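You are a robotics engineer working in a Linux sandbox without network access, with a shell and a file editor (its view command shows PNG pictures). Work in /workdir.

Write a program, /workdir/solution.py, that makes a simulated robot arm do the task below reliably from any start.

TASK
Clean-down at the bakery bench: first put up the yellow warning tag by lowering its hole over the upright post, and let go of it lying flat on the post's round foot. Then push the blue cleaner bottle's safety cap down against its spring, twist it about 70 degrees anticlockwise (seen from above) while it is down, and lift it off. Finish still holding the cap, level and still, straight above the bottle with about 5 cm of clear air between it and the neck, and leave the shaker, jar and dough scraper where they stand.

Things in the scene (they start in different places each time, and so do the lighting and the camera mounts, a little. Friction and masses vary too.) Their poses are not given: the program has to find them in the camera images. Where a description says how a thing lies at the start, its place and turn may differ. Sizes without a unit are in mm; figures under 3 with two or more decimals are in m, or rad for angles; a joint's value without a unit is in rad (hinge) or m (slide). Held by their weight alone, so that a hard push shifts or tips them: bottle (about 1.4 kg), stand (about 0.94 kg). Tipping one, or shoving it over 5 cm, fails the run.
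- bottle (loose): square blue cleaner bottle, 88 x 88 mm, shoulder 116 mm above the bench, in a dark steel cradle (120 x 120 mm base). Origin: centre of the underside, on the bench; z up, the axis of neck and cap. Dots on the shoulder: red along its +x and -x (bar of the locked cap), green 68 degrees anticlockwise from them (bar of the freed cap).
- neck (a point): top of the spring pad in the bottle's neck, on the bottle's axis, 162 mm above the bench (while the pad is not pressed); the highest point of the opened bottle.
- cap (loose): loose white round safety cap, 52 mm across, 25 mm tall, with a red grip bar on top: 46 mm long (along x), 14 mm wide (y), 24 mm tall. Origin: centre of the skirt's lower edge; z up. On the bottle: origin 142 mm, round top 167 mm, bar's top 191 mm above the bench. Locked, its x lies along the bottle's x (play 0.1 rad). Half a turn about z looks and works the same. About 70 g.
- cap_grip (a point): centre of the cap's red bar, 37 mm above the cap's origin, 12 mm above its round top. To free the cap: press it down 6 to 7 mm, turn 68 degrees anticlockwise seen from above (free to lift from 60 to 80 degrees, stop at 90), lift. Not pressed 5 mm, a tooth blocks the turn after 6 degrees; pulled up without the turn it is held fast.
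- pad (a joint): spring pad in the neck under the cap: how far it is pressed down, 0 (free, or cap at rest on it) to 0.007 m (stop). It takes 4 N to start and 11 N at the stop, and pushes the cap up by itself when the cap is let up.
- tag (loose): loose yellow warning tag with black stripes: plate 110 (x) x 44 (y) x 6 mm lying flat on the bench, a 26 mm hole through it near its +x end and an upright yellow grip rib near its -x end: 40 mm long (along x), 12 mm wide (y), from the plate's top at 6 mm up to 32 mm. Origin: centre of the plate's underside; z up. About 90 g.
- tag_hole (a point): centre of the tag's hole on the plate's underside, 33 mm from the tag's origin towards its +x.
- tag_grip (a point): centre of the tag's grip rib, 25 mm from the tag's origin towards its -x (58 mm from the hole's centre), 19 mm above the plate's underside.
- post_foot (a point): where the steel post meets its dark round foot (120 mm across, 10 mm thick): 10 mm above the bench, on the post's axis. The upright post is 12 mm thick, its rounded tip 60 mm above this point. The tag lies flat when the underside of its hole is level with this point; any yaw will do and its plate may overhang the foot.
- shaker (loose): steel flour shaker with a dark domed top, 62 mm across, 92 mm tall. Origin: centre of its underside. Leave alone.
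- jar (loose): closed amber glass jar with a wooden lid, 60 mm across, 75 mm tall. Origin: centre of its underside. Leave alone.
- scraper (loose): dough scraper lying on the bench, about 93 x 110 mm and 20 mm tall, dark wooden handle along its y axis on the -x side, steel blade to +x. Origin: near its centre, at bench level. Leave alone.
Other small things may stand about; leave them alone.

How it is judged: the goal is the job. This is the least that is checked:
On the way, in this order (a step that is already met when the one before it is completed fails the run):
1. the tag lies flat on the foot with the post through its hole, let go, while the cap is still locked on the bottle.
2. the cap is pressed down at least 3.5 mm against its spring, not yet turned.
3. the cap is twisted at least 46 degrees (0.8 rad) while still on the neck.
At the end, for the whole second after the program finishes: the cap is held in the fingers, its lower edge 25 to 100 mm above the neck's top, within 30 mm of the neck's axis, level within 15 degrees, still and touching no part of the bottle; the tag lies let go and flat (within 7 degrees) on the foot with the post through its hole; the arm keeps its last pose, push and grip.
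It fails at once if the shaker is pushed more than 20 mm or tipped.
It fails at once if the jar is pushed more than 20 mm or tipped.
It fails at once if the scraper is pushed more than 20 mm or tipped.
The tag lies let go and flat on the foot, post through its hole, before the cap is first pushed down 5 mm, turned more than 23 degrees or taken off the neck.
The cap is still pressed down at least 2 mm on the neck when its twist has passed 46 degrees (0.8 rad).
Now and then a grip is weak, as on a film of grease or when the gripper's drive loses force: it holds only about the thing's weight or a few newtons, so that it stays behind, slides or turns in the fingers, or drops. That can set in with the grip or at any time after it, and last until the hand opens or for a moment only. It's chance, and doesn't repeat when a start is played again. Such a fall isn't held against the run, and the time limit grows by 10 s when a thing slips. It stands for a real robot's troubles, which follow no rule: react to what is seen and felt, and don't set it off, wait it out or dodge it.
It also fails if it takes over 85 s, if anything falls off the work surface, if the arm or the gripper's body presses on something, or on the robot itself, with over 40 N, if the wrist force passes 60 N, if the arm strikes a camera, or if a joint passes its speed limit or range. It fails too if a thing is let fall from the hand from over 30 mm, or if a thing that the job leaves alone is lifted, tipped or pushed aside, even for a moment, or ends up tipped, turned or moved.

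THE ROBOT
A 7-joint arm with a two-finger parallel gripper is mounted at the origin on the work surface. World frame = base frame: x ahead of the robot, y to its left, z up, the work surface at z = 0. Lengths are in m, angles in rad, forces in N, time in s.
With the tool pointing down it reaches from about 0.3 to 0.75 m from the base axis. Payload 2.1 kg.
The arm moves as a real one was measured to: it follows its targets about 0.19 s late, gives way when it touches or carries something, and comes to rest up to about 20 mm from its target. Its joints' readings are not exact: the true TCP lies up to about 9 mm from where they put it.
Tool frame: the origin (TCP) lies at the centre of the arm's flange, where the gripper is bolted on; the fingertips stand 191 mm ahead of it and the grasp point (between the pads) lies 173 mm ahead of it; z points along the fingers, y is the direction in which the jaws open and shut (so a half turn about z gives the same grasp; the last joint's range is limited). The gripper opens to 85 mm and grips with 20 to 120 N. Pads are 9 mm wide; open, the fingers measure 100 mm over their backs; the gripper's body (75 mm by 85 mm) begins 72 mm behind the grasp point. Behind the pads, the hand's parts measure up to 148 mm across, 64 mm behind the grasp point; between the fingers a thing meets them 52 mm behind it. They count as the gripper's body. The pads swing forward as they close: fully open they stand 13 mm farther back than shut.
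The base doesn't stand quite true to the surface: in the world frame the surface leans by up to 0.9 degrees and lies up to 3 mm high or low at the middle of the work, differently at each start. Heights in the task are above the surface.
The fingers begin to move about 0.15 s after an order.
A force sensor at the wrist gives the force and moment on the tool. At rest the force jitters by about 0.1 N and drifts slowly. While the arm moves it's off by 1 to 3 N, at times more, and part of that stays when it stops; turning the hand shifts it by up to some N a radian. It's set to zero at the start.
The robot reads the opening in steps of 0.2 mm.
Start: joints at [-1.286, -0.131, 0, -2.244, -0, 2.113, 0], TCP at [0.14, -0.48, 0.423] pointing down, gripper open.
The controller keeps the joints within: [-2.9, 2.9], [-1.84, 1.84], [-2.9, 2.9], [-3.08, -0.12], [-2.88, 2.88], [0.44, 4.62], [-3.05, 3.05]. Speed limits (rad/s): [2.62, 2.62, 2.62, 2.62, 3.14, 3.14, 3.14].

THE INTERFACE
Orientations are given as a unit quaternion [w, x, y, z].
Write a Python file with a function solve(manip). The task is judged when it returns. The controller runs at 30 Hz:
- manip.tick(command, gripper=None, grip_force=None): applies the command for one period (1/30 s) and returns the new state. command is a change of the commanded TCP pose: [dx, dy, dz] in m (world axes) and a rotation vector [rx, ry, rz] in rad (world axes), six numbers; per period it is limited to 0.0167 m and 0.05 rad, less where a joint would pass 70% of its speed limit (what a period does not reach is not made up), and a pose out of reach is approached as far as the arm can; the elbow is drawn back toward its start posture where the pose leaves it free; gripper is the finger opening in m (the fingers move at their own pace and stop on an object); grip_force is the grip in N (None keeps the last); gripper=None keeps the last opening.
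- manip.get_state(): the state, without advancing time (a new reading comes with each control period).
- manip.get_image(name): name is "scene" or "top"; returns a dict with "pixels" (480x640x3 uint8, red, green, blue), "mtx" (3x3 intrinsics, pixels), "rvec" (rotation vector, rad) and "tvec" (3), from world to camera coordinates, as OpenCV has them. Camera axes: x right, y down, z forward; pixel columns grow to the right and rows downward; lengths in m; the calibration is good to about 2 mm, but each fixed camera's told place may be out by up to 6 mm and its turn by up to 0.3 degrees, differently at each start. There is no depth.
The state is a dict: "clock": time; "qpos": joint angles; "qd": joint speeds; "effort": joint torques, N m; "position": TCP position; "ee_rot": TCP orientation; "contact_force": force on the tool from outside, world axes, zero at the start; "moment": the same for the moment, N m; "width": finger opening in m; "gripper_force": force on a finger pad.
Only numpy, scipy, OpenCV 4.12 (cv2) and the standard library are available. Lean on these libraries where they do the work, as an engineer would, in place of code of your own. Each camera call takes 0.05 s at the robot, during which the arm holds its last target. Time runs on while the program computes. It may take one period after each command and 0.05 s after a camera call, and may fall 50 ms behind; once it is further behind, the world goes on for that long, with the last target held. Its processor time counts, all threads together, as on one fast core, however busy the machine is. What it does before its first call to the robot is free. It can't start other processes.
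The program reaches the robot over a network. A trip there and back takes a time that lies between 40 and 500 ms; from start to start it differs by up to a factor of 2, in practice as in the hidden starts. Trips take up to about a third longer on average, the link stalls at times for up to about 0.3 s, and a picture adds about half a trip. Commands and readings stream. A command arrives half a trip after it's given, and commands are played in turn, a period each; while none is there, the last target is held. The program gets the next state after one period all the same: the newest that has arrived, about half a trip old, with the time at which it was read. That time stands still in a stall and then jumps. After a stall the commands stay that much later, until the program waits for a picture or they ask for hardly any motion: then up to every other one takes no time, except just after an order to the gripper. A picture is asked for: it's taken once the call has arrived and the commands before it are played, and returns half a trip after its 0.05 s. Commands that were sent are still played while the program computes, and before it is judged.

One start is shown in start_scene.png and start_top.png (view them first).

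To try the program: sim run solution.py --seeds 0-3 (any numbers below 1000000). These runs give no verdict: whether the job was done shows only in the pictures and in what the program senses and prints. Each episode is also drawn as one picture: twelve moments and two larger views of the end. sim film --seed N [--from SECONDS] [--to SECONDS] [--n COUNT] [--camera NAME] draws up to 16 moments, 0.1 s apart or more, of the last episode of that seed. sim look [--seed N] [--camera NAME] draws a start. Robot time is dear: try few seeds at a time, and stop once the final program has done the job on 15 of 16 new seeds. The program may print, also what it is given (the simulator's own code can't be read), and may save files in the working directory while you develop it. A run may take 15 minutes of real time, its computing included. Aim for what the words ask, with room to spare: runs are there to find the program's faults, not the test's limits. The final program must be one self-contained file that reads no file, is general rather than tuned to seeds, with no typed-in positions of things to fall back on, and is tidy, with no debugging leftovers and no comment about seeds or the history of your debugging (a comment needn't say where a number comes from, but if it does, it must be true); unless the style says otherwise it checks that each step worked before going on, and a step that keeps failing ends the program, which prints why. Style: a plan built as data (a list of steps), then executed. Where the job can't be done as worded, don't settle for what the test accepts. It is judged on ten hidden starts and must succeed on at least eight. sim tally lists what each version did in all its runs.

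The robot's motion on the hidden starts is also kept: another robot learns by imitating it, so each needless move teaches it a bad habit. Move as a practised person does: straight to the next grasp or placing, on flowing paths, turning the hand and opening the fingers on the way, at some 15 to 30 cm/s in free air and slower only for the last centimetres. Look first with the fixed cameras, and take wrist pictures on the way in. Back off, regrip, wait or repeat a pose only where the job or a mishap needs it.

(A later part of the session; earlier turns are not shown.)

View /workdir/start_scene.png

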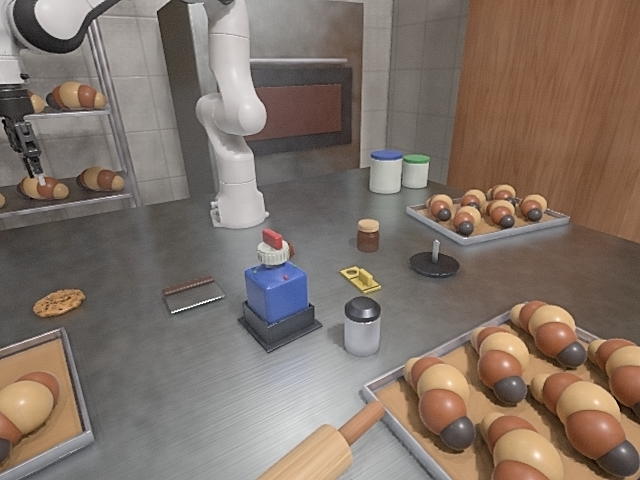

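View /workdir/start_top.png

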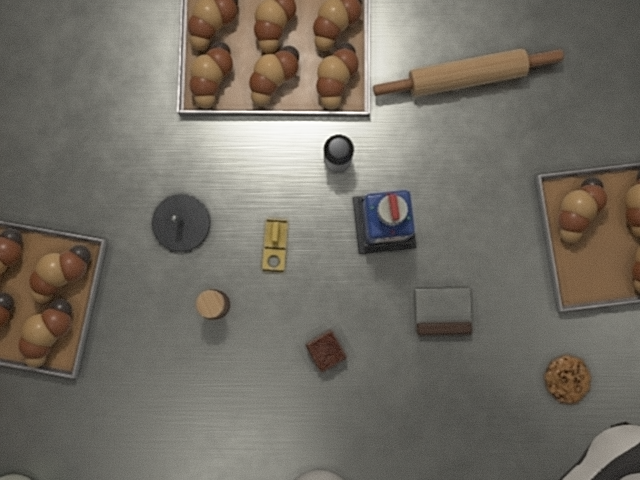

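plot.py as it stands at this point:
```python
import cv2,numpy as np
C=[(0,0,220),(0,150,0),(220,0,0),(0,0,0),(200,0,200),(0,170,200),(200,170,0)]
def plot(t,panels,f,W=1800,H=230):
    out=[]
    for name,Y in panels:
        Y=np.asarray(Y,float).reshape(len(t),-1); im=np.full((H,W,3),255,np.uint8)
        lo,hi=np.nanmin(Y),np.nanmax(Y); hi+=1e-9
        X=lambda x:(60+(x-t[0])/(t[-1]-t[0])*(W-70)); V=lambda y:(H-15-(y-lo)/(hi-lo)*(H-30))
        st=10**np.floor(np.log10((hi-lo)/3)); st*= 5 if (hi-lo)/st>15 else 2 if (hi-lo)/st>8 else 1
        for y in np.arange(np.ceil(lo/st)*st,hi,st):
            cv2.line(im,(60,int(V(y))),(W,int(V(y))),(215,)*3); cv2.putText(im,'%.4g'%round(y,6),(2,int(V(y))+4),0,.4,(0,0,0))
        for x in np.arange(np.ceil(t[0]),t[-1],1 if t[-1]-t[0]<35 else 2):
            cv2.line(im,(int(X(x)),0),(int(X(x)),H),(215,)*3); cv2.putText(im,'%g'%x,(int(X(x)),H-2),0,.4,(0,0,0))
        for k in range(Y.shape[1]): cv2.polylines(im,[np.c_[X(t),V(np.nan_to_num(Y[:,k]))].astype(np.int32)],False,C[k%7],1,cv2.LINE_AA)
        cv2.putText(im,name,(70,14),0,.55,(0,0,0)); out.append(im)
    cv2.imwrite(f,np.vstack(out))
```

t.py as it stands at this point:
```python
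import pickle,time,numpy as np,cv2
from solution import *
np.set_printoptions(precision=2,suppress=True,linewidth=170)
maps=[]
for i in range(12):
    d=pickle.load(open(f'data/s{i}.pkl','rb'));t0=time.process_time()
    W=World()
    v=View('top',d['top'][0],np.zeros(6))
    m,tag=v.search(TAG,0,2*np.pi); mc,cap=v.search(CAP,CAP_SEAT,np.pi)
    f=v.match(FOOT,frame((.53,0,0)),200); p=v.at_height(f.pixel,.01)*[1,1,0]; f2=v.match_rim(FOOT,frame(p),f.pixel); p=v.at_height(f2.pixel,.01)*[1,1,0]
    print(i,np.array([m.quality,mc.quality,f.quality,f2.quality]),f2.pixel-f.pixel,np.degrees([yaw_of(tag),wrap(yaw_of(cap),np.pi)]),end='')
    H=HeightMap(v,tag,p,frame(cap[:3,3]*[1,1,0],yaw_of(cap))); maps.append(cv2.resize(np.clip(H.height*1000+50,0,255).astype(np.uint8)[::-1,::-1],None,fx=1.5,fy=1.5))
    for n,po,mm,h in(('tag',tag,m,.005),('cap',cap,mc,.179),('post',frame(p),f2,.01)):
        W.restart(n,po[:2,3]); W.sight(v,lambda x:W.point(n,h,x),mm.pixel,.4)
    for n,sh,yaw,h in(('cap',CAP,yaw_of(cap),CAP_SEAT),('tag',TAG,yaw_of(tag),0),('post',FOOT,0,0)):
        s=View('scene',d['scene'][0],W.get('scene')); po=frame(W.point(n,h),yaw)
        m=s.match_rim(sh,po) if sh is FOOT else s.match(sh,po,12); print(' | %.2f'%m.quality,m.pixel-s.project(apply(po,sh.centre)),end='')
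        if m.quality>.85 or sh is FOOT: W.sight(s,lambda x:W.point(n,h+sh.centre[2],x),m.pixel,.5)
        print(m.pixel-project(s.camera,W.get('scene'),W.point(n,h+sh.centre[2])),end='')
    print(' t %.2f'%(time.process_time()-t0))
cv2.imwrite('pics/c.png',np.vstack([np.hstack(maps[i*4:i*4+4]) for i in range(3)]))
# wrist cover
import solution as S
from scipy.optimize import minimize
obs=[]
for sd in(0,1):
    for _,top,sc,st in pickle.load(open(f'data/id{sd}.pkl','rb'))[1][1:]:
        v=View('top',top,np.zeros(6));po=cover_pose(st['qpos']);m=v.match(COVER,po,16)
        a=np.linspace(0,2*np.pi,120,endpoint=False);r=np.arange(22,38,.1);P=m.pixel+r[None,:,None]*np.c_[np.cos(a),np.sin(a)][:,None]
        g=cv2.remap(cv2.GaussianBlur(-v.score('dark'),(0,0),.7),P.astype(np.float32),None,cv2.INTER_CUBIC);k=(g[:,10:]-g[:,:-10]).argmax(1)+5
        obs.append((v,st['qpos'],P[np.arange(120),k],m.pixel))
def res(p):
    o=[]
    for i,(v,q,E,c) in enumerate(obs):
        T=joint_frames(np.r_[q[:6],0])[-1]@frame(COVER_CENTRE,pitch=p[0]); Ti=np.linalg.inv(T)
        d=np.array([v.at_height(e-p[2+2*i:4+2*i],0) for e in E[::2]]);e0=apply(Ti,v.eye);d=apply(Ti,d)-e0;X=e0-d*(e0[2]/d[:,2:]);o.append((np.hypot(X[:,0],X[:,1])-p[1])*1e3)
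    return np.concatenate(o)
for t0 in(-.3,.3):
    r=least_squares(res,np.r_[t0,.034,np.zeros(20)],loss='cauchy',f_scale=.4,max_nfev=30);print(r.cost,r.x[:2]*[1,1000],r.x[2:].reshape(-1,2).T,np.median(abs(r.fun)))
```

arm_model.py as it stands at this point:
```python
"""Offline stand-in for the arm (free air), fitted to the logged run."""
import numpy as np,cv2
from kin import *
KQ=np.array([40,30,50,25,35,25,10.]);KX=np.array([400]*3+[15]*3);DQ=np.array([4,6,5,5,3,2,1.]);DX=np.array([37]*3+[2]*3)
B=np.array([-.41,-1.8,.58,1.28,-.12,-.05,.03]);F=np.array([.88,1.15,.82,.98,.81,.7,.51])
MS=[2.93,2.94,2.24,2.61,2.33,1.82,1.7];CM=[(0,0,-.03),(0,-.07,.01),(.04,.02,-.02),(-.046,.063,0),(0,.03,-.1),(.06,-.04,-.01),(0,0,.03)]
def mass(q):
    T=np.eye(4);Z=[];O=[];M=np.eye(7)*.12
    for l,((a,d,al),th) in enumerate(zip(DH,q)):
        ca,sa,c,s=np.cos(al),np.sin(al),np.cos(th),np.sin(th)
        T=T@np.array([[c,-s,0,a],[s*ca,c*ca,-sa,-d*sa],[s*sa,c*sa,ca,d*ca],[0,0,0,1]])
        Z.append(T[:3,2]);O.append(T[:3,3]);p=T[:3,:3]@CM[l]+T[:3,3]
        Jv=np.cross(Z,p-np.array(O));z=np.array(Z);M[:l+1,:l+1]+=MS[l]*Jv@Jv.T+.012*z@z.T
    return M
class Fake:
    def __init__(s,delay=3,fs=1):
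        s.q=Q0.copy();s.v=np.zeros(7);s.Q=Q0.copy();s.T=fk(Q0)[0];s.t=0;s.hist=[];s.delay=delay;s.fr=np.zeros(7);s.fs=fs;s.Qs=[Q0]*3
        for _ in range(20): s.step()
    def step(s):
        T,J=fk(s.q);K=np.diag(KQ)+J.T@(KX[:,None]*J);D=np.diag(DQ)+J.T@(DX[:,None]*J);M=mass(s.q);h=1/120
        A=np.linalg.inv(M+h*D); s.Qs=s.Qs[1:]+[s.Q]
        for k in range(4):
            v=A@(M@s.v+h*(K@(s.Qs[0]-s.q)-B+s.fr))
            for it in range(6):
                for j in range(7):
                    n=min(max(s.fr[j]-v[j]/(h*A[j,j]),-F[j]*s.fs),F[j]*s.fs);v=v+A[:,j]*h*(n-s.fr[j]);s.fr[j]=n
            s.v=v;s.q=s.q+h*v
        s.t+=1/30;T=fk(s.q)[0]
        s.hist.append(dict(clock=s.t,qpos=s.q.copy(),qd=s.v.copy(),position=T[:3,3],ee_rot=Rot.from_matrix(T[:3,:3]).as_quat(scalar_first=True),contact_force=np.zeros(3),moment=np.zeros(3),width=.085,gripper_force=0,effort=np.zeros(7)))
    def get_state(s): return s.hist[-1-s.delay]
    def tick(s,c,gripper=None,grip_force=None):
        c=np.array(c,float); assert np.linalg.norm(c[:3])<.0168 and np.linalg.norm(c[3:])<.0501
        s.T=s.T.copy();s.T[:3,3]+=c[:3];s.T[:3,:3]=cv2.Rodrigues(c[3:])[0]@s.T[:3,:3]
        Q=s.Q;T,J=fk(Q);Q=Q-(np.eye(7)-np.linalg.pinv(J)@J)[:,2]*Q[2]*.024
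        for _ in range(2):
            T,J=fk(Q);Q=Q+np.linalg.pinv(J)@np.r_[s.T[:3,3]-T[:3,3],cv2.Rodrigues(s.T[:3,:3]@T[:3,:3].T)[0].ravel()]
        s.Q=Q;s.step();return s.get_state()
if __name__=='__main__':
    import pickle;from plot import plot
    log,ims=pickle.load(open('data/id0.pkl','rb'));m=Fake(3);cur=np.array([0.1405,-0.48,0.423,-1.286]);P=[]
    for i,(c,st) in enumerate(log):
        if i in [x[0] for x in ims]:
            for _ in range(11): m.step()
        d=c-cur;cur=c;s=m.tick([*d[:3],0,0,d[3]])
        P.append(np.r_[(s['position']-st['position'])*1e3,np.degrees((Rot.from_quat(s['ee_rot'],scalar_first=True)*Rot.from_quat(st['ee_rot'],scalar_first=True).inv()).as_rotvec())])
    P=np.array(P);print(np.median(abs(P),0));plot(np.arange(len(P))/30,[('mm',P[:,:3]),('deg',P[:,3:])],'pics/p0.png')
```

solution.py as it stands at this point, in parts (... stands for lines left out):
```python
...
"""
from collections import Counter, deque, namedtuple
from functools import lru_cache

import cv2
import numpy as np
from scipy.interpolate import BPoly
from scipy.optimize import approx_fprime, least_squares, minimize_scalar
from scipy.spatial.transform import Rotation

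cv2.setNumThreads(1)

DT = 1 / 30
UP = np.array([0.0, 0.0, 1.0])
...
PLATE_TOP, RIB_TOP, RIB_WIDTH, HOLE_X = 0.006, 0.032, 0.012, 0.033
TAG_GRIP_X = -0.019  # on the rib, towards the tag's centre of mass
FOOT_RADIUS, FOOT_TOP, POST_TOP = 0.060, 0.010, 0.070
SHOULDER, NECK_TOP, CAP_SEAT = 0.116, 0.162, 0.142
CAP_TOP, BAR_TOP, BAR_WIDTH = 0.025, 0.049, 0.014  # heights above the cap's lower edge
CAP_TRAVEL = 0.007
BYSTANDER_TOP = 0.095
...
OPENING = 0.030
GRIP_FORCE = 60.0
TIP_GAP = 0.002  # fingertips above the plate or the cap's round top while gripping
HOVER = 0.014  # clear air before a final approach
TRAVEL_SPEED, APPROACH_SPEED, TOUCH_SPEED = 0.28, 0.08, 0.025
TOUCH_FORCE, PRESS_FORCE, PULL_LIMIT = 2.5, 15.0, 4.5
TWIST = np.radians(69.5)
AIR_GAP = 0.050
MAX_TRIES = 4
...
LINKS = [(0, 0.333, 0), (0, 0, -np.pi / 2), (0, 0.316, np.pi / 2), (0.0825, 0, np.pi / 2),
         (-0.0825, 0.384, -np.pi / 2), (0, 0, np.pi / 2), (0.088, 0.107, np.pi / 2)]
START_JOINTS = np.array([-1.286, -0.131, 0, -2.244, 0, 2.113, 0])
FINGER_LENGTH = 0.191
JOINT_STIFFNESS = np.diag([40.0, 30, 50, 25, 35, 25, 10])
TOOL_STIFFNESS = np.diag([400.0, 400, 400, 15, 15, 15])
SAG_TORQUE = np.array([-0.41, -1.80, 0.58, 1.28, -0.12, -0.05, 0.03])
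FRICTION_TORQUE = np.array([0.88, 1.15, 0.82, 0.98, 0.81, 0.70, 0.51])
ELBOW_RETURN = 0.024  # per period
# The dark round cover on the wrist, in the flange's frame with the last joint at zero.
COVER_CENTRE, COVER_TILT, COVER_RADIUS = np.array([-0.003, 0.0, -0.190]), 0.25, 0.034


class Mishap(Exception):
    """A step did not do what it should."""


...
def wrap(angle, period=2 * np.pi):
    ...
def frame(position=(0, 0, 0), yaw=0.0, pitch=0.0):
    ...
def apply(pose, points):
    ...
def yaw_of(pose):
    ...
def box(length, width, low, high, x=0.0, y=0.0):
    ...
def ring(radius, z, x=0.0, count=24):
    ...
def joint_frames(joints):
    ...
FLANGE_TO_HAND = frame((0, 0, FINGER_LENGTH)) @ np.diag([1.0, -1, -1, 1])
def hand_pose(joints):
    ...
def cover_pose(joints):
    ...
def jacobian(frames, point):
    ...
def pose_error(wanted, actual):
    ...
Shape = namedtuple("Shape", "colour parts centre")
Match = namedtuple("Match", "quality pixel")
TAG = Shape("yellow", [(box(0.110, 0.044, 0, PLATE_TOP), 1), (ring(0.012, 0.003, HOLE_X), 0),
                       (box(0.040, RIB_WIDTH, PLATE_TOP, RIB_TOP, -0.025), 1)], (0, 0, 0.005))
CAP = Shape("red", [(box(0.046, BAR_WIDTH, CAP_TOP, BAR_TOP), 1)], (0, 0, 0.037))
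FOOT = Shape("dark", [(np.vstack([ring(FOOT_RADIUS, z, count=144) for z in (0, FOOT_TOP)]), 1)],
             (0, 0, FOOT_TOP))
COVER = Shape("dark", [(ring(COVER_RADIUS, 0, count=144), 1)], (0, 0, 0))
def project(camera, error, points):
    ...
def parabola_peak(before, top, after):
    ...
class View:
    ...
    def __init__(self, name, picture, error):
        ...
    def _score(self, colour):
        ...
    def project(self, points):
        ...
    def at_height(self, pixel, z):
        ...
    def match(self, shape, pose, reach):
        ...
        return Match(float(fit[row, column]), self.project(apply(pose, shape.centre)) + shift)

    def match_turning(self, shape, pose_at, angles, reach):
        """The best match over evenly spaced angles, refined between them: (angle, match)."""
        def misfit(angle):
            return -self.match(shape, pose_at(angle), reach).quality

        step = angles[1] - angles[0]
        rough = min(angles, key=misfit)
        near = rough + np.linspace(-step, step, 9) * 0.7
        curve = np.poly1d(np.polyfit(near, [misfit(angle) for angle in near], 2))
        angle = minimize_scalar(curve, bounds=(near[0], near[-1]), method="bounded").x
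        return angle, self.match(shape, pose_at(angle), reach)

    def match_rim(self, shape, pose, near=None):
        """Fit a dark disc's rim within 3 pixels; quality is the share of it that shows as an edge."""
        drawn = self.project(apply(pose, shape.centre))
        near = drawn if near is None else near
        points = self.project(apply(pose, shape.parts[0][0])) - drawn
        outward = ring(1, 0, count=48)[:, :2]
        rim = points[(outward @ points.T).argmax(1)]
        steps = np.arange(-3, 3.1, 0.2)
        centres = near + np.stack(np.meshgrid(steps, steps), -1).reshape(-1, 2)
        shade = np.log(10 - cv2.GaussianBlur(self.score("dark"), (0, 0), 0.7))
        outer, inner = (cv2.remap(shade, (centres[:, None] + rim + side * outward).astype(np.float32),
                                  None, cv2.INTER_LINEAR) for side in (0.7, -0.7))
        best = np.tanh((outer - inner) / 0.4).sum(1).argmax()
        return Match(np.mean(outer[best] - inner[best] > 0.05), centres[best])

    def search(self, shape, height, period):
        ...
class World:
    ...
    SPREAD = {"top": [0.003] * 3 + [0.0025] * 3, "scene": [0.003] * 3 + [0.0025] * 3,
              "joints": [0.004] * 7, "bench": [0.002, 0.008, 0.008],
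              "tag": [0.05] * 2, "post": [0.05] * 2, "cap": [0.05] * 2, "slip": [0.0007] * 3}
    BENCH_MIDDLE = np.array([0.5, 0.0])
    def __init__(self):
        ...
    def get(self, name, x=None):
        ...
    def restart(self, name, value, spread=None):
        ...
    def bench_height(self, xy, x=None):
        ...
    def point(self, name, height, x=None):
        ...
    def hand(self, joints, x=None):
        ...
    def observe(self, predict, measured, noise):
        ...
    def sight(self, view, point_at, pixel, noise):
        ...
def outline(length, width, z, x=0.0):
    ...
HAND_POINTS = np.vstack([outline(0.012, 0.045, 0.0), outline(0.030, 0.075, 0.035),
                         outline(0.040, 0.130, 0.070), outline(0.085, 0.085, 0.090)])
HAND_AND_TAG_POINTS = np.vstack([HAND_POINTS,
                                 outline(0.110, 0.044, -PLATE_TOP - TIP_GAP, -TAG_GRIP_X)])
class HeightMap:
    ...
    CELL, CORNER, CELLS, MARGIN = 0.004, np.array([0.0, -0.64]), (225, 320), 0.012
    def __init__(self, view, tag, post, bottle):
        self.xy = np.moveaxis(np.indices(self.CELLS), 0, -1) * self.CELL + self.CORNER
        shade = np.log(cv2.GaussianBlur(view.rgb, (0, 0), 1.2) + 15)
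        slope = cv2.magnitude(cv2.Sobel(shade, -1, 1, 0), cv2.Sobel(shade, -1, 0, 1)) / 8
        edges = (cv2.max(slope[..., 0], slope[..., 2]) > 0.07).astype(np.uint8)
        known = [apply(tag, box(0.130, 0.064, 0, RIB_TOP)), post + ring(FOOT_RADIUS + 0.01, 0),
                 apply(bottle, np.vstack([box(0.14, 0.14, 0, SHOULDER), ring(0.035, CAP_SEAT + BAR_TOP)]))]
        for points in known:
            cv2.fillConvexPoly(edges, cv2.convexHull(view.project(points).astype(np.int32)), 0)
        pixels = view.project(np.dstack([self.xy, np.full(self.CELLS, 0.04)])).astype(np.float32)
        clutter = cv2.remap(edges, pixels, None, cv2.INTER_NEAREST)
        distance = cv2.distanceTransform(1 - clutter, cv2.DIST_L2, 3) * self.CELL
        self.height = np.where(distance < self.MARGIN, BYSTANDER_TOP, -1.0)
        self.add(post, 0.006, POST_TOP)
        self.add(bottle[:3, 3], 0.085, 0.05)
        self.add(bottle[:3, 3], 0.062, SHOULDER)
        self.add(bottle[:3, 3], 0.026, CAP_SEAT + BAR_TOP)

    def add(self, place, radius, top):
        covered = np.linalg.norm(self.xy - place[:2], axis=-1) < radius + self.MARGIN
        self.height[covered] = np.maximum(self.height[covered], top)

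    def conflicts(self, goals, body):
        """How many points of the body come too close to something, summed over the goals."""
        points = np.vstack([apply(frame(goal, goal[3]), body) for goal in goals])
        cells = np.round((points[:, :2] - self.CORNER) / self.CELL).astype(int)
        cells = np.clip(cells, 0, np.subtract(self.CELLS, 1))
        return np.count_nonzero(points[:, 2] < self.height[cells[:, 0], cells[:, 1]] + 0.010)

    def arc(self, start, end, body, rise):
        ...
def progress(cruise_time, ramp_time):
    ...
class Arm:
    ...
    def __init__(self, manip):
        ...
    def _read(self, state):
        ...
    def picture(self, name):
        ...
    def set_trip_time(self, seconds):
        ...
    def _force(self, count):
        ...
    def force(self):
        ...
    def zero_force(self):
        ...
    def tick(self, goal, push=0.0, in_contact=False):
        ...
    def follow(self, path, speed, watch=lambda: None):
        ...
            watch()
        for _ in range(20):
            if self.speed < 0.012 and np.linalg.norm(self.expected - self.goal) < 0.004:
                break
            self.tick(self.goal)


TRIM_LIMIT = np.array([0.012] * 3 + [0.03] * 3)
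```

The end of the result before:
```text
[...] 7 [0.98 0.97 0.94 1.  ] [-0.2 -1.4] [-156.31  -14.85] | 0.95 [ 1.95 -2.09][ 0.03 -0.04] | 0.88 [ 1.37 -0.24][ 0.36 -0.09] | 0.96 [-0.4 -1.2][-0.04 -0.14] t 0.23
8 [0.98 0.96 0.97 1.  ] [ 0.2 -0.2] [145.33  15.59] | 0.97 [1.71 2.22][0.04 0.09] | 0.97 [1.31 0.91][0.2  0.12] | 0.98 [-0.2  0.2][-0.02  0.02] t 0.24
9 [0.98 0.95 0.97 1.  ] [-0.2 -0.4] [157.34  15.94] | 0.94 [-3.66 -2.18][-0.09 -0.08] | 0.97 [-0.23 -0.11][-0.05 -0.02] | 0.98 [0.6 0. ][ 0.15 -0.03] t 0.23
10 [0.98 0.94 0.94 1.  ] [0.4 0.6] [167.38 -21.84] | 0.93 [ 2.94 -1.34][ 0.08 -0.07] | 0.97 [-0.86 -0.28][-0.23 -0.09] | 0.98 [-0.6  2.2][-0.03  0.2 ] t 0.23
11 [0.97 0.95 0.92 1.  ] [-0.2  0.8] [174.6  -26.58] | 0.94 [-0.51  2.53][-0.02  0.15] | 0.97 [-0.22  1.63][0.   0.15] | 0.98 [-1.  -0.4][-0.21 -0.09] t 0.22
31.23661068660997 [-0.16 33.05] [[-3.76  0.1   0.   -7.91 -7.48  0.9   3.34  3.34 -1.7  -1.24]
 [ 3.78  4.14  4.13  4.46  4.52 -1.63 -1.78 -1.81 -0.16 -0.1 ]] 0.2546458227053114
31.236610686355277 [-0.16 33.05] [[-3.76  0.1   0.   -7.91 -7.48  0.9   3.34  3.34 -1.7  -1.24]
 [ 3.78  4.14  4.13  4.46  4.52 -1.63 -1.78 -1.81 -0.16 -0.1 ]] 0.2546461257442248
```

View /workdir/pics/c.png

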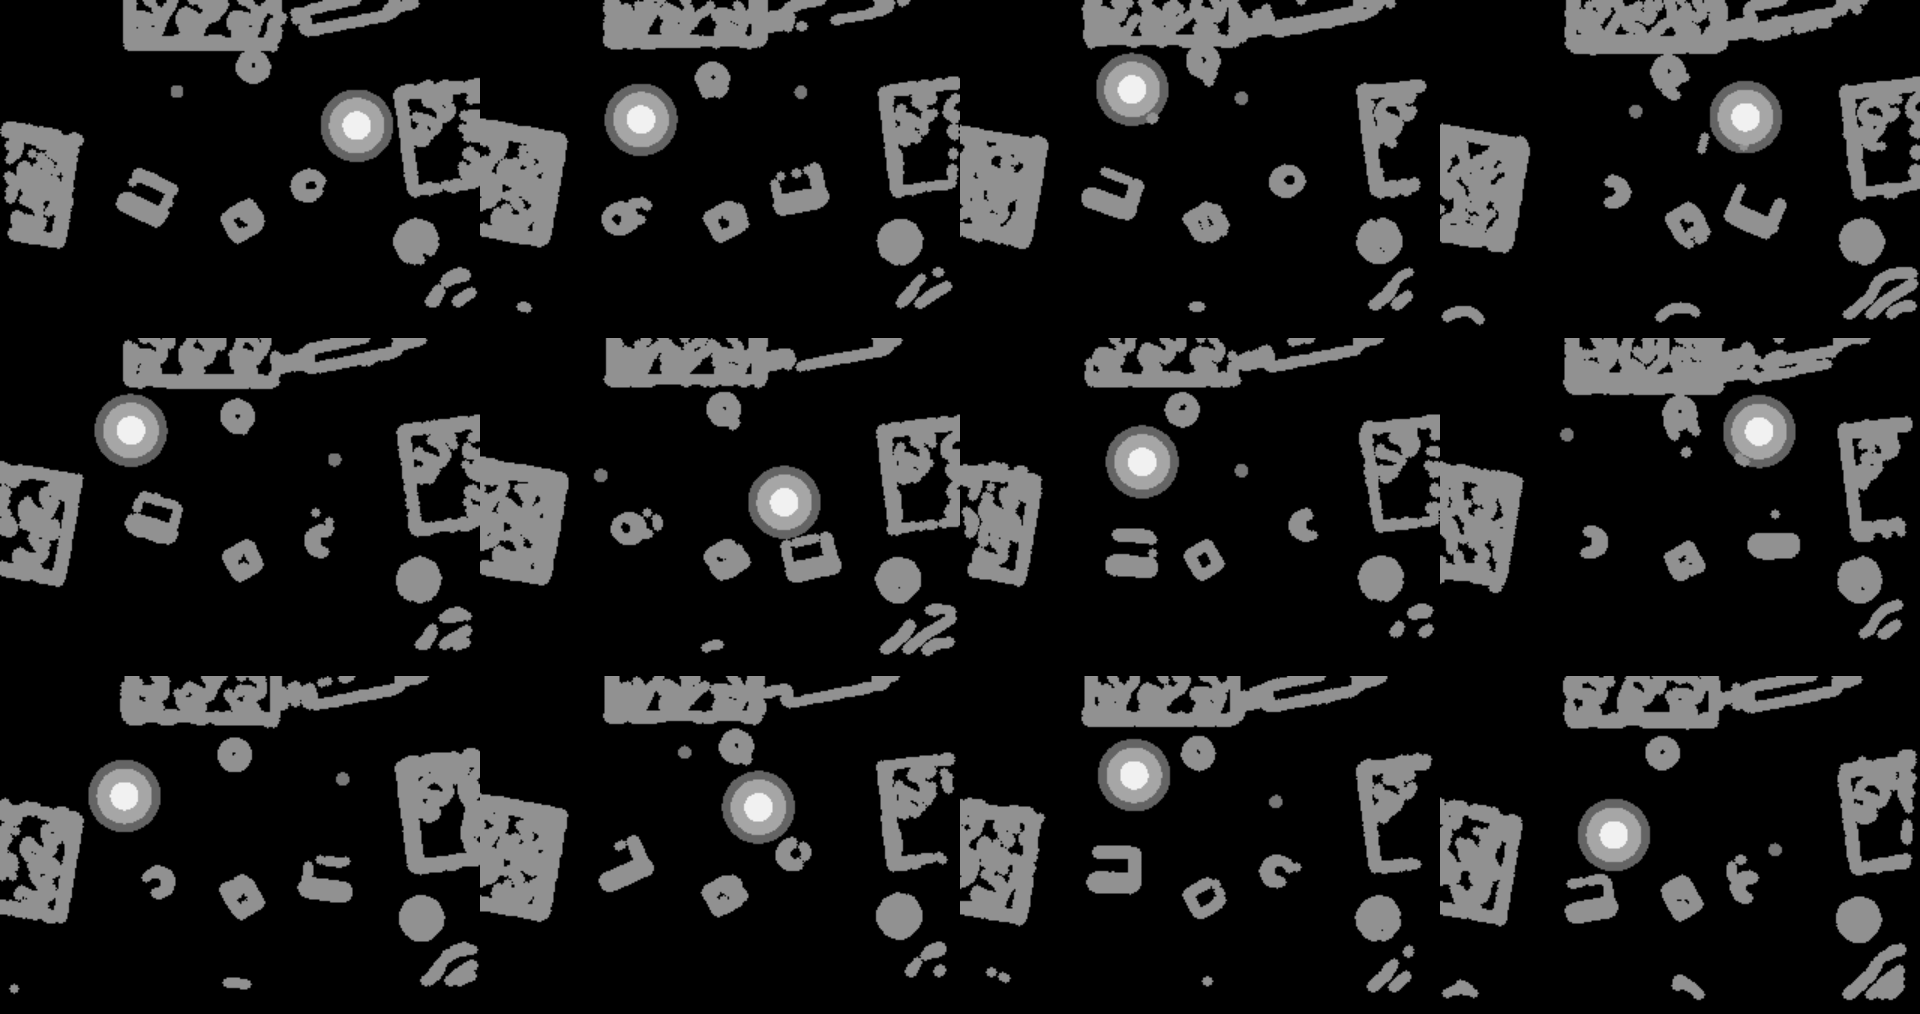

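```bash
cd /workdir; python3 - <<'E'
s=open('solution.py').read()
a=s.index('        step = angles[1] - angles[0]');b=s.index('    def match_rim(')
s=s[:a]+'''        angle = min(angles, key=misfit)
        for span in np.array([0.6, 0.25]) * (angles[1] - angles[0]):
            near = angle + np.linspace(-span, span, 5)
            curve = np.poly1d(np.polyfit(near, [misfit(a) for a in near], 2))
            angle = minimize_scalar(curve, bounds=(near[0], near[-1]), method="bounded").x
        return angle, self.match(shape, pose_at(angle), reach)

'''+s[b:]
s=s.replace('np.array([-0.003, 0.0, -0.190]), 0.25, 0.034','np.array([-0.001, 0.0, -0.178]), -0.16, 0.0336')
s=s.replace('> 0.07).astype','> 0.055).astype').replace('least_squares, ','')
s=s.replace('ELBOW_RETURN = 0.024  # per period\n','ELBOW_RETURN = 0.024  # per period\nTRIM_LIMIT = np.array([0.012] * 3 + [0.03] * 3)\n')
s=s[:s.index('\n\nTRIM_LIMIT = np.array([0.012] * 3 + [0.03] * 3)\n',s.index('class Arm'))]
s+='''
    def give_way(self, threshold):
        """The sideways step that eases a sideways force."""
        force = self.force[:2]
        size = np.linalg.norm(force)
        return force / (size + 1e-9) * np.clip(size - threshold, 0, 4) * 0.004 * DT

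    def lower(self, end, gate, slow):
        """Go down until something is touched, expected at end; says whether it was.

        The hand is lined up before it passes the height gate, and creeps from slow above end.
        """
        end, speed, waited = np.array(end), 0.0, 0.0
        while self.position[2] > end[2] - 0.016:
            goal = self.goal + 0.25 * (end - self.goal)
            wanted = np.clip(6 * (self.goal[2] - end[2] - slow), TOUCH_SPEED, APPROACH_SPEED)
            if self.position[2] > gate - 0.004:
                wanted = min(wanted, 0.05)
                astray = np.linalg.norm(self.position[:2] - end[:2]) > 0.0025
                if astray and self.goal[2] < gate + 0.005 and waited < 1.5:
                    wanted, waited = 0.0, waited + DT
            speed += 0.3 * (wanted - speed)
            goal[2] = self.goal[2] - speed * DT
            end[:2] += self.give_way(1.5)
            self.tick(goal)
            if self.force[2] > TOUCH_FORCE + 20 * self.speed:
                self.rest()
                return True
            if self.goal[2] < self.position[2] - 0.04:
                break
        return False

    def rest(self):
        """Stop pushing: take the present height as the goal."""
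        self.goal = np.r_[self.goal[:2], self.position[2], self.goal[3]]
        self.expected = self.goal.copy()
        self.under_way.extend([self.goal] * self.under_way.maxlen)
        self.sliding *= 0.3

    def ease(self, rise=0.0, turn=0.0, push=0.0):
        """One period while held by something: go along with its sideways forces."""
        self.tick(self.goal + np.r_[self.give_way(0.8), rise, turn], push, in_contact=True)

    def move_fingers(self, opening):
        """Move the fingers where the hand is, and wait until they have stopped."""
        self.opening = opening
        widths = deque([self.width], maxlen=4)
        before, clocks = self.width, deque(maxlen=4)
        for _ in range(45):
            self.ease()
            if self.state["clock"] not in clocks:
                widths.append(self.width)
                clocks.append(self.state["clock"])
            if abs(self.width - opening) < 0.004 or (abs(self.width - before) > 0.002
                                                     and np.ptp(widths) < 0.0005):
                return


# ---------------------------------------------------------------- the job

class Job:
    """The steps. Each checks its own result and raises Mishap if that is wrong."""

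    def __init__(self, manip):
        self.arm, self.world = Arm(manip), World()
        self.map = None
        self.tag_yaw = self.cap_yaw = 0.0
        self.tag_height = 0.0  # of the tag's underside above the bench
        self.grip_joints, self.grip_gap, self.droop = None, 0.0, 0.0
        self.cap_height = CAP_SEAT  # of the cap's lower edge above the bench
        self.twist_left = TWIST
        self.seat_z, self.push = 0.0, 0.0

    # -- helpers

    def look(self, name):
        return View(name, self.arm.picture(name), self.world.get(name).copy())

    def goal(self, position, yaw):
        """A true place and turn of the fingertips, as the joint readings would put it."""
        error = pose_error(self.world.hand(self.arm.joints), self.arm.hand)
        return np.r_[position - error[:3], self.arm.goal[3] + wrap(yaw - error[5] - self.arm.goal[3])]

    def travel(self, end, body=HAND_POINTS, rise=0.04, watch=lambda: None):
        self.arm.follow(self.map.arc(self.arm.goal, end, body, rise), TRAVEL_SPEED, watch)

    def grip_yaw(self, yaw, place, turn_to_come=0.0):
        """Of the two ways round to grip, the nearer that leaves the last joint room."""
        outward = np.arctan2(place[1], place[0])
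        choices = [outward + wrap(yaw + half - outward) for half in (0, np.pi)]
        return min(choices, key=lambda choice: abs(choice - self.arm.goal[3])
                   + 10 * (max(abs(choice - outward), abs(choice + turn_to_come - outward)) > 2.2))

    def sight_wrist(self):
        """Correct the hand's place by the wrist cover in the top picture, which is returned."""
        view, joints = self.look("top"), self.arm.joints
        pose = cover_pose(joints + self.world.get("joints"))
        match = view.match_rim(COVER, pose, view.match(COVER, pose, reach=18).pixel)
        if match.quality > 0.7:
            self.world.sight(view, lambda x: cover_pose(joints + self.world.get("joints", x))[:3, 3],
                             match.pixel, 0.7)
        return view

    def sight_thing(self, view, name, shape, height, match):
        self.world.sight(view, lambda x: self.world.point(name, height + shape.centre[2], x),
                         match.pixel, 0.4 if view.name == "top" else 0.7)

    def find(self, view, name, shape, height, period):
        """Search for a thing and note its place; returns its pose, or None."""
        match, pose = view.search(shape, height, period)
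        if pose is not None:
            self.world.restart(name, pose[:2, 3])
            self.sight_thing(view, name, shape, height, match)
        return pose

    def expect_width(self, width, thing):
        if abs(self.arm.width - width) > 0.004:
            raise Mishap(f"the {thing} is not square in the fingers "
                         f"(opening {self.arm.width * 1000:.1f} mm)")

    def tag_pose(self, x=None):
        return frame(self.world.point("tag", self.tag_height, x), self.tag_yaw)

    def tag_in_hand(self, x=None):
        """The fingers centre the rib, but keep where along it they took hold."""
        lying = np.linalg.solve(self.world.hand(self.grip_joints, x), self.tag_pose(x))
        place = np.array([lying[0, 3], 0, -PLATE_TOP - self.grip_gap]) + self.world.get("slip", x)
        flip = 0 if lying[0, 0] > 0 else np.pi
        return frame(place, flip, self.droop)

    def goal_over_post(self, yaw, height):
        """The goal that puts the held tag's hole on the post's axis at this height."""
        error = self.world.hand(self.arm.joints) @ np.linalg.inv(self.arm.hand)
        hole = apply(frame(yaw=yaw) @ self.tag_in_hand(), (HOLE_X, 0, 0))
        return self.goal(self.world.point("post", POST_TOP) + (height - POST_TOP) * UP
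                         - error[:3, :3] @ hole, yaw + yaw_of(error))

    # -- steps

    def survey(self):
        started = self.arm.state["clock"]
        top, scene = self.look("top"), self.look("scene")
        self.arm.set_trip_time(((self.arm.state["clock"] - started) / 2 - 0.05) / 1.5)
        tag = self.find(top, "tag", TAG, 0, 2 * np.pi)
        cap = self.find(top, "cap", CAP, CAP_SEAT, np.pi)
        disc = top.match(FOOT, frame((*World.BENCH_MIDDLE, 0)), reach=210)
        for name, seen in (("tag", tag is not None), ("cap", cap is not None),
                           ("post's foot", disc.quality > 0.75)):
            if not seen:
                raise Mishap(f"the {name} is not to be seen")
        self.tag_yaw, self.cap_yaw = yaw_of(tag), yaw_of(cap)
        post = top.at_height(disc.pixel, FOOT_TOP) - FOOT_TOP * UP
        self.world.restart("post", post[:2])
        self.sight_thing(top, "post", FOOT, 0, top.match_rim(FOOT, frame(post), disc.pixel))
        self.map = HeightMap(top, tag, post, frame(cap[:3, 3] - CAP_SEAT * UP, self.cap_yaw))

        for name, shape, height, yaw in (("cap", CAP, CAP_SEAT, self.cap_yaw),
                                         ("tag", TAG, 0, self.tag_yaw), ("post", FOOT, 0, 0)):
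            scene.error = self.world.get("scene").copy()
            pose = frame(self.world.point(name, height), yaw)
            match = scene.match_rim(shape, pose) if shape is FOOT else scene.match(shape, pose, 12)
            if match.quality > 0.88:
                self.sight_thing(scene, name, shape, height, match)

    def tag_goal(self, height):
        place = apply(self.tag_pose(), (TAG_GRIP_X, 0, height))
        return self.goal(place, self.grip_yaw(self.tag_yaw, place))

    def reach_tag(self):
        self.arm.opening = OPENING
        self.travel(self.tag_goal(RIB_TOP + HOVER + 0.004), rise=0.0 if self.grip_joints is None else 0.02)
        self.sight_wrist()
        self.arm.zero_force()

    def grip_tag(self):
        arm, world = self.arm, self.world
        end = self.tag_goal(PLATE_TOP)
        if not arm.lower(end, gate=end[2] + RIB_TOP - PLATE_TOP, slow=0.008) \\
                or arm.position[2] > end[2] + 0.017:
            raise Mishap("the fingers did not come down on the tag's plate")
        touch, touch_z = arm.joints, arm.position[2]
        if self.grip_joints is None:
            world.observe(lambda x: world.hand(touch, x)[2, 3] - world.point("tag", PLATE_TOP, x)[2],
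                          0.0, 0.001)
        arm.move_fingers(0.0)
        self.grip_joints, self.grip_gap, self.droop = arm.joints, max(arm.position[2] - touch_z, 0), 0.0
        world.restart("slip", 0)
        self.expect_width(RIB_WIDTH, "tag")

    def carry_tag(self):
        flipped = self.tag_in_hand()[0, 0] < 0
        body = HAND_AND_TAG_POINTS * (-1 if flipped else 1, 1, 1)

        def awkwardness(yaw):
            way_down = [self.goal_over_post(yaw, height) for height in (FOOT_TOP, POST_TOP)]
            return self.map.conflicts(way_down, body, ignore=POST_TOP) + 4 * abs(yaw - self.arm.goal[3])

        yaw = min(self.arm.goal[3] + np.radians(np.arange(-75, 76, 15)), key=awkwardness)
        self.travel(self.goal_over_post(yaw, POST_TOP + HOVER), body, rise=0.09,
                    watch=lambda: self.expect_width(RIB_WIDTH, "tag"))

    def sight_held_tag(self):
        """See how the tag hangs in the fingers, and where that is beside the post."""
        self.sight_wrist()
        view, joints, world = self.look("scene"), self.arm.joints, self.world
        self.arm.zero_force()
        self.expect_width(RIB_WIDTH, "tag")
        pose = world.hand(joints) @ self.tag_in_hand()
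        shape = with_fingers(TAG, RIB_WIDTH, np.linalg.inv(self.tag_in_hand()), apply(np.linalg.inv(pose), view.eye))
        droop, match = view.match_turning(shape, lambda angle: pose @ frame(pitch=angle), np.radians(np.arange(-30, 31, 10)), reach=10)
        print("held", np.degrees(droop), match.quality, match.pixel - view.project(apply(pose, TAG.centre)))
        match = view.match(shape, pose, 10)
        if match.quality > 0.85:
            print(world.sight(view, lambda x: apply(world.hand(joints, x) @ self.tag_in_hand(x), TAG.centre), match.pixel, 0.7))

    def thread_tag(self):
        arm = self.arm
        end = self.goal_over_post(arm.goal[3], FOOT_TOP)
        touched = arm.lower(end, gate=end[2] + POST_TOP - FOOT_TOP, slow=0.004)
        print("thread", (arm.position - end[:3]) * 1000)
        if not touched or arm.position[2] > end[2] + 0.007:
            raise Mishap("the tag did not come down on the foot")
        self.tag_yaw = yaw_of(self.world.hand(arm.joints) @ self.tag_in_hand())

    def release_tag(self):
        self.arm.move_fingers(OPENING)

    def cap_goal(self, height):
        place = self.world.point("cap", self.cap_height + height)
        return self.goal(place, self.grip_yaw(self.cap_yaw, place, self.twist_left))

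    def reach_cap(self):
        self.travel(self.cap_goal(BAR_TOP + HOVER), rise=0.07)
        view = self.sight_wrist()
        self.arm.zero_force()
        post = self.world.point("post", FOOT_TOP)
        pose = frame(post, self.tag_yaw) @ frame((-HOLE_X, 0, 0))
        yaw, match = view.match_turning(TAG, lambda angle: pose @ frame(yaw=angle), np.radians([-20, 0, 20]), reach=10)
        seen = frame(view.at_height(match.pixel, post[2] + TAG.centre[2]), self.tag_yaw + yaw)
        miss = apply(seen, (HOLE_X, 0, 0))[:2] - post[:2]
        print("placed", match.quality, miss * 1000)
        if match.quality < 0.8 or np.linalg.norm(miss) > 0.011:
            raise Mishap("the tag is not on the post")

    def grip_cap(self):
        arm = self.arm
        end = self.cap_goal(CAP_TOP)
        if not arm.lower(end, gate=end[2] + BAR_TOP - CAP_TOP, slow=0.004) \\
                or arm.position[2] > end[2] + 0.010:
            raise Mishap("the fingers did not come down on the cap's round top")
        self.seat_z = arm.position[2]
        print("cap touch", (arm.position - end[:3]) * 1000)
        arm.move_fingers(0.0)
        self.expect_width(BAR_WIDTH, "cap")

    def keep_pressed(self, turn=0.0):
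        self.push = np.clip(self.push + 1.2 * DT * (PRESS_FORCE - self.arm.force[2]), 8, 22)
        self.arm.ease(turn=turn, push=self.push)

    def press_cap(self):
        arm = self.arm
        shares = progress(0.3, 0.4)
        for share, step in zip(shares, np.diff(shares, prepend=0)):
            self.push = share * PRESS_FORCE
            arm.ease(rise=-step * CAP_TRAVEL, push=self.push)
        for _ in range(45):
            self.keep_pressed()
            if arm.force[2] > PRESS_FORCE - 2 and self.seat_z - arm.position[2] > 0.004:
                print("pressed", (self.seat_z - arm.position[2]) * 1000)
                return
        raise Mishap("the cap does not go down")

    def twist_cap(self):
        arm = self.arm
        start = yaw_of(arm.hand)
        wanted = start + self.twist_left
        for step in np.diff(progress(abs(self.twist_left) / 1.0, 0.5), prepend=0) * (wanted - arm.goal[3]):
            self.keep_pressed(step)
        for _ in range(30):
            self.keep_pressed()
            if abs(wrap(wanted - yaw_of(arm.hand))) < np.radians(2):
                return
        raise Mishap("the cap does not turn")

    def lift_cap(self):
        arm = self.arm
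        top = self.seat_z + NECK_TOP + AIR_GAP - CAP_SEAT
        speed = 0.0
        while top - arm.goal[2] > 0.0005:
            wanted = TOUCH_SPEED if arm.position[2] < self.seat_z + 0.003 else 0.12
            speed += 0.25 * (min(wanted, 5 * (top - arm.goal[2])) - speed)
            self.push = max(self.push - 40 * DT, 0)
            arm.ease(rise=speed * DT, push=self.push)
            self.expect_width(BAR_WIDTH, "cap")
            if arm.force[2] < -PULL_LIMIT:
                raise Mishap("the cap is held fast")

    def check_cap(self):
        for _ in range(10):
            self.arm.tick(self.arm.goal)
        self.look("scene")
        self.expect_width(BAR_WIDTH, "cap")


def with_fingers(shape, width, hand, eye):
    """The shape with the nearer finger in front of its last part and the other behind it."""
    far, near = sorted((apply(hand, box(0.009, 0.006, 0, 0.04, y=side * (width / 2 + 0.003)))
                        for side in (-1, 1)), key=lambda finger: -np.linalg.norm(finger[0] - eye))
    return shape._replace(parts=[*shape.parts[:-1], (far, 0), shape.parts[-1], (near, 0)])


PLAN = [Job.survey, Job.reach_tag, Job.grip_tag, Job.carry_tag, Job.sight_held_tag, Job.thread_tag, Job.release_tag,
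        Job.reach_cap, Job.grip_cap, Job.press_cap, Job.twist_cap, Job.lift_cap, Job.check_cap]


def solve(manip):
    job = Job(manip)
    for step in PLAN:
        try:
            step(job)
            print(step.__name__, job.arm.state["clock"])
        except Mishap as mishap:
            print(step.__name__, mishap)
            for _ in range(45):
                job.arm.tick(job.arm.goal)
            job.look("scene")
            return
'''
s=s.replace('''def conflicts(self, goals, body):''','''def conflicts(self, goals, body, ignore=None):''')
s=s.replace('''        return np.count_nonzero(points[:, 2] < self.height[cells[:, 0], cells[:, 1]] + 0.010)''','''        height = self.height[cells[:, 0], cells[:, 1]]
        return np.count_nonzero((points[:, 2] < height + 0.010) & (height != ignore))''')
open('solution.py','w').write(s)
E
cat > rec_tail.py <<'E'

_solve = solve
def solve(manip):
    import pickle, os, time, sys
    log, ims, cur = [], [], {}
    class Rec:
        def tick(s, c, gripper=None, grip_force=None):
            st = manip.tick(c, gripper=gripper, grip_force=grip_force)
            a = cur['job'].arm
            log.append(dict(st, goal=a.goal.copy(), F=a.force, trim=a.trim.copy(), cmd=np.array(c), expected=a.expected.copy()))
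            return st
        def get_state(s): return manip.get_state()
        def get_image(s, n):
            p = manip.get_image(n); f = sys._getframe(3).f_code.co_name
            ims.append(dict(name=n, pic=p, state=manip.get_state(), by=f, i=len(log))); return p
    init = Job.__init__
    def ini(j, m): cur['job'] = j; init(j, m)
    Job.__init__ = ini
    try: _solve(Rec())
    finally:
        f = 'runs/r%d_%d.pkl' % (time.time(), os.getpid()); j = cur['job']
        print('LOG', f, 'end %.1f' % j.arm.state['clock'])
        pickle.dump(dict(log=log, ims=ims, x=j.world.x, job={k: v for k, v in vars(j).items() if k not in ('arm', 'world', 'map')}), open(f, 'wb'))
E
cat > go.sh <<'E'
#!/bin/bash
mkdir -p runs; cat solution.py rec_tail.py > dev.py; sim run dev.py --seeds $1 > out.txt 2>&1; cat out.txt
awk '/^seed [0-9]+:/{s=$2+0} /LOG/{print "mv",$2,"runs/s" s ".pkl"}' out.txt | sh
E
chmod +x go.sh
cat > t.py <<'E'
import pickle,time,numpy as np
from solution import *
from arm_model import Fake
from plot import plot
np.set_printoptions(precision=1,suppress=True,linewidth=170)
P=[]
for i in range(8):
    d=pickle.load(open(f'data/s{i}.pkl','rb'))
    class M(Fake):
        def get_image(s,n):
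            for _ in range(5): s.step()
            return d[n][0]
        def tick(s,*a,**k):
            r=Fake.tick(s,*a,**k); A=j.arm; P.append(np.r_[A.goal,pose_error(A.hand,frame(A.expected,A.expected[3])),A.speed]); return r
    j=Job(M(3)); j.survey(); A=j.arm; o=[]
    def down(e,h):
        A.lower(e+[0,0,.016,0],e[2]+h,0); o.append((A.position-e[:3])[:2]*1e3); A.rest()
    j.travel(j.tag_goal(.05),rise=0); o.append((A.position-A.goal[:3])*1e3); A.picture('top')
    down(j.tag_goal(.006)+[.005,-.004,0,0],.026); j.grip_joints=A.joints; j.expect_width=lambda *a:0
    y=A.goal[3]; j.carry_tag(); o.append((A.position-A.goal[:3])*1e3); A.picture('top'); y=np.degrees(A.goal[3]-y)
    down(j.goal_over_post(A.goal[3],.01)+[-.002,.002,0,0],.06)
    j.travel(j.cap_goal(.063),rise=.07); o.append((A.position-A.goal[:3])*1e3); A.picture('top')
    down(j.cap_goal(.025),.024); print(i,*o,'turn %.0f t %.1f'%(y,A.state['clock']))
    if i==2: Q=np.array(P)
plot(np.arange(len(Q))/30,[('goal',Q[:,:3]),('z',Q[:,2]),('err',np.clip(Q[:,4:7]*1e3,-12,12)),('rot',np.degrees(Q[:,7:10])),('speed',Q[:,10])],'pics/p0.png')
E
OMP_NUM_THREADS=1 python3 t.py
```

View /workdir/pics/p0.png

```text
0 [ 4.9 -2.1  2. ] [ 0.3 -0. ] [ 4.8 -2.3 -0.6] [-0.1 -0.2] [ 4.4  3.1 -0. ] [-0.6 -0.8] turn 0 t 16.5
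1 [4.9 2.1 0.3] [-0.1  0.3] [ 7.   3.9 -0.8] [-0.5 -1. ] [ 2.5 -3.7 -3.1] [-0.2  0.3] turn 0 t 16.7
2 [4.7 0.5 0.5] [0.2 0.1] [ 6.3 -1.2 -6.3] [-0.  1.] [ 5.3 -3.1 -1.6] [0.4 0.2] turn -60 t 15.6
3 [-2.2  2.  -9.1] [-0.5  0.3] [ 2.8  0.7 -6.7] [-0.1 -0.2] [ 1.4  2.9 -3.2] [-0.  -0.2] turn 0 t 15.5
4 [ 5.6 -0.2  1.9] [0.8 0.1] [2.6 2.8 3.7] [-0.4 -0.9] [ 5.6 -2.7 -0.6] [0.1 0.1] turn 0 t 17.3
5 [5.2 2.  0.4] [0.4 0.2] [ 5.7 -0.3 -0.5] [-0.  -0.2] [ 0.8  1.5 -2.7] [0.1 0. ] turn 0 t 16.4
6 [ 5.4 -1.2  2.1] [0.6 0. ] [2.4 2.1 2.2] [0.  0.1] [ 0.5 -2.6 -3.1] [0.  0.1] turn 0 t 15.4
7 [ 5.1 -1.3  1.4] [0.2 0.2] [4.9 0.9 3. ] [-0.1 -0.3] [ 2.5  2.5 -2. ] [-0.   0.1] turn 60 t 17.3
```

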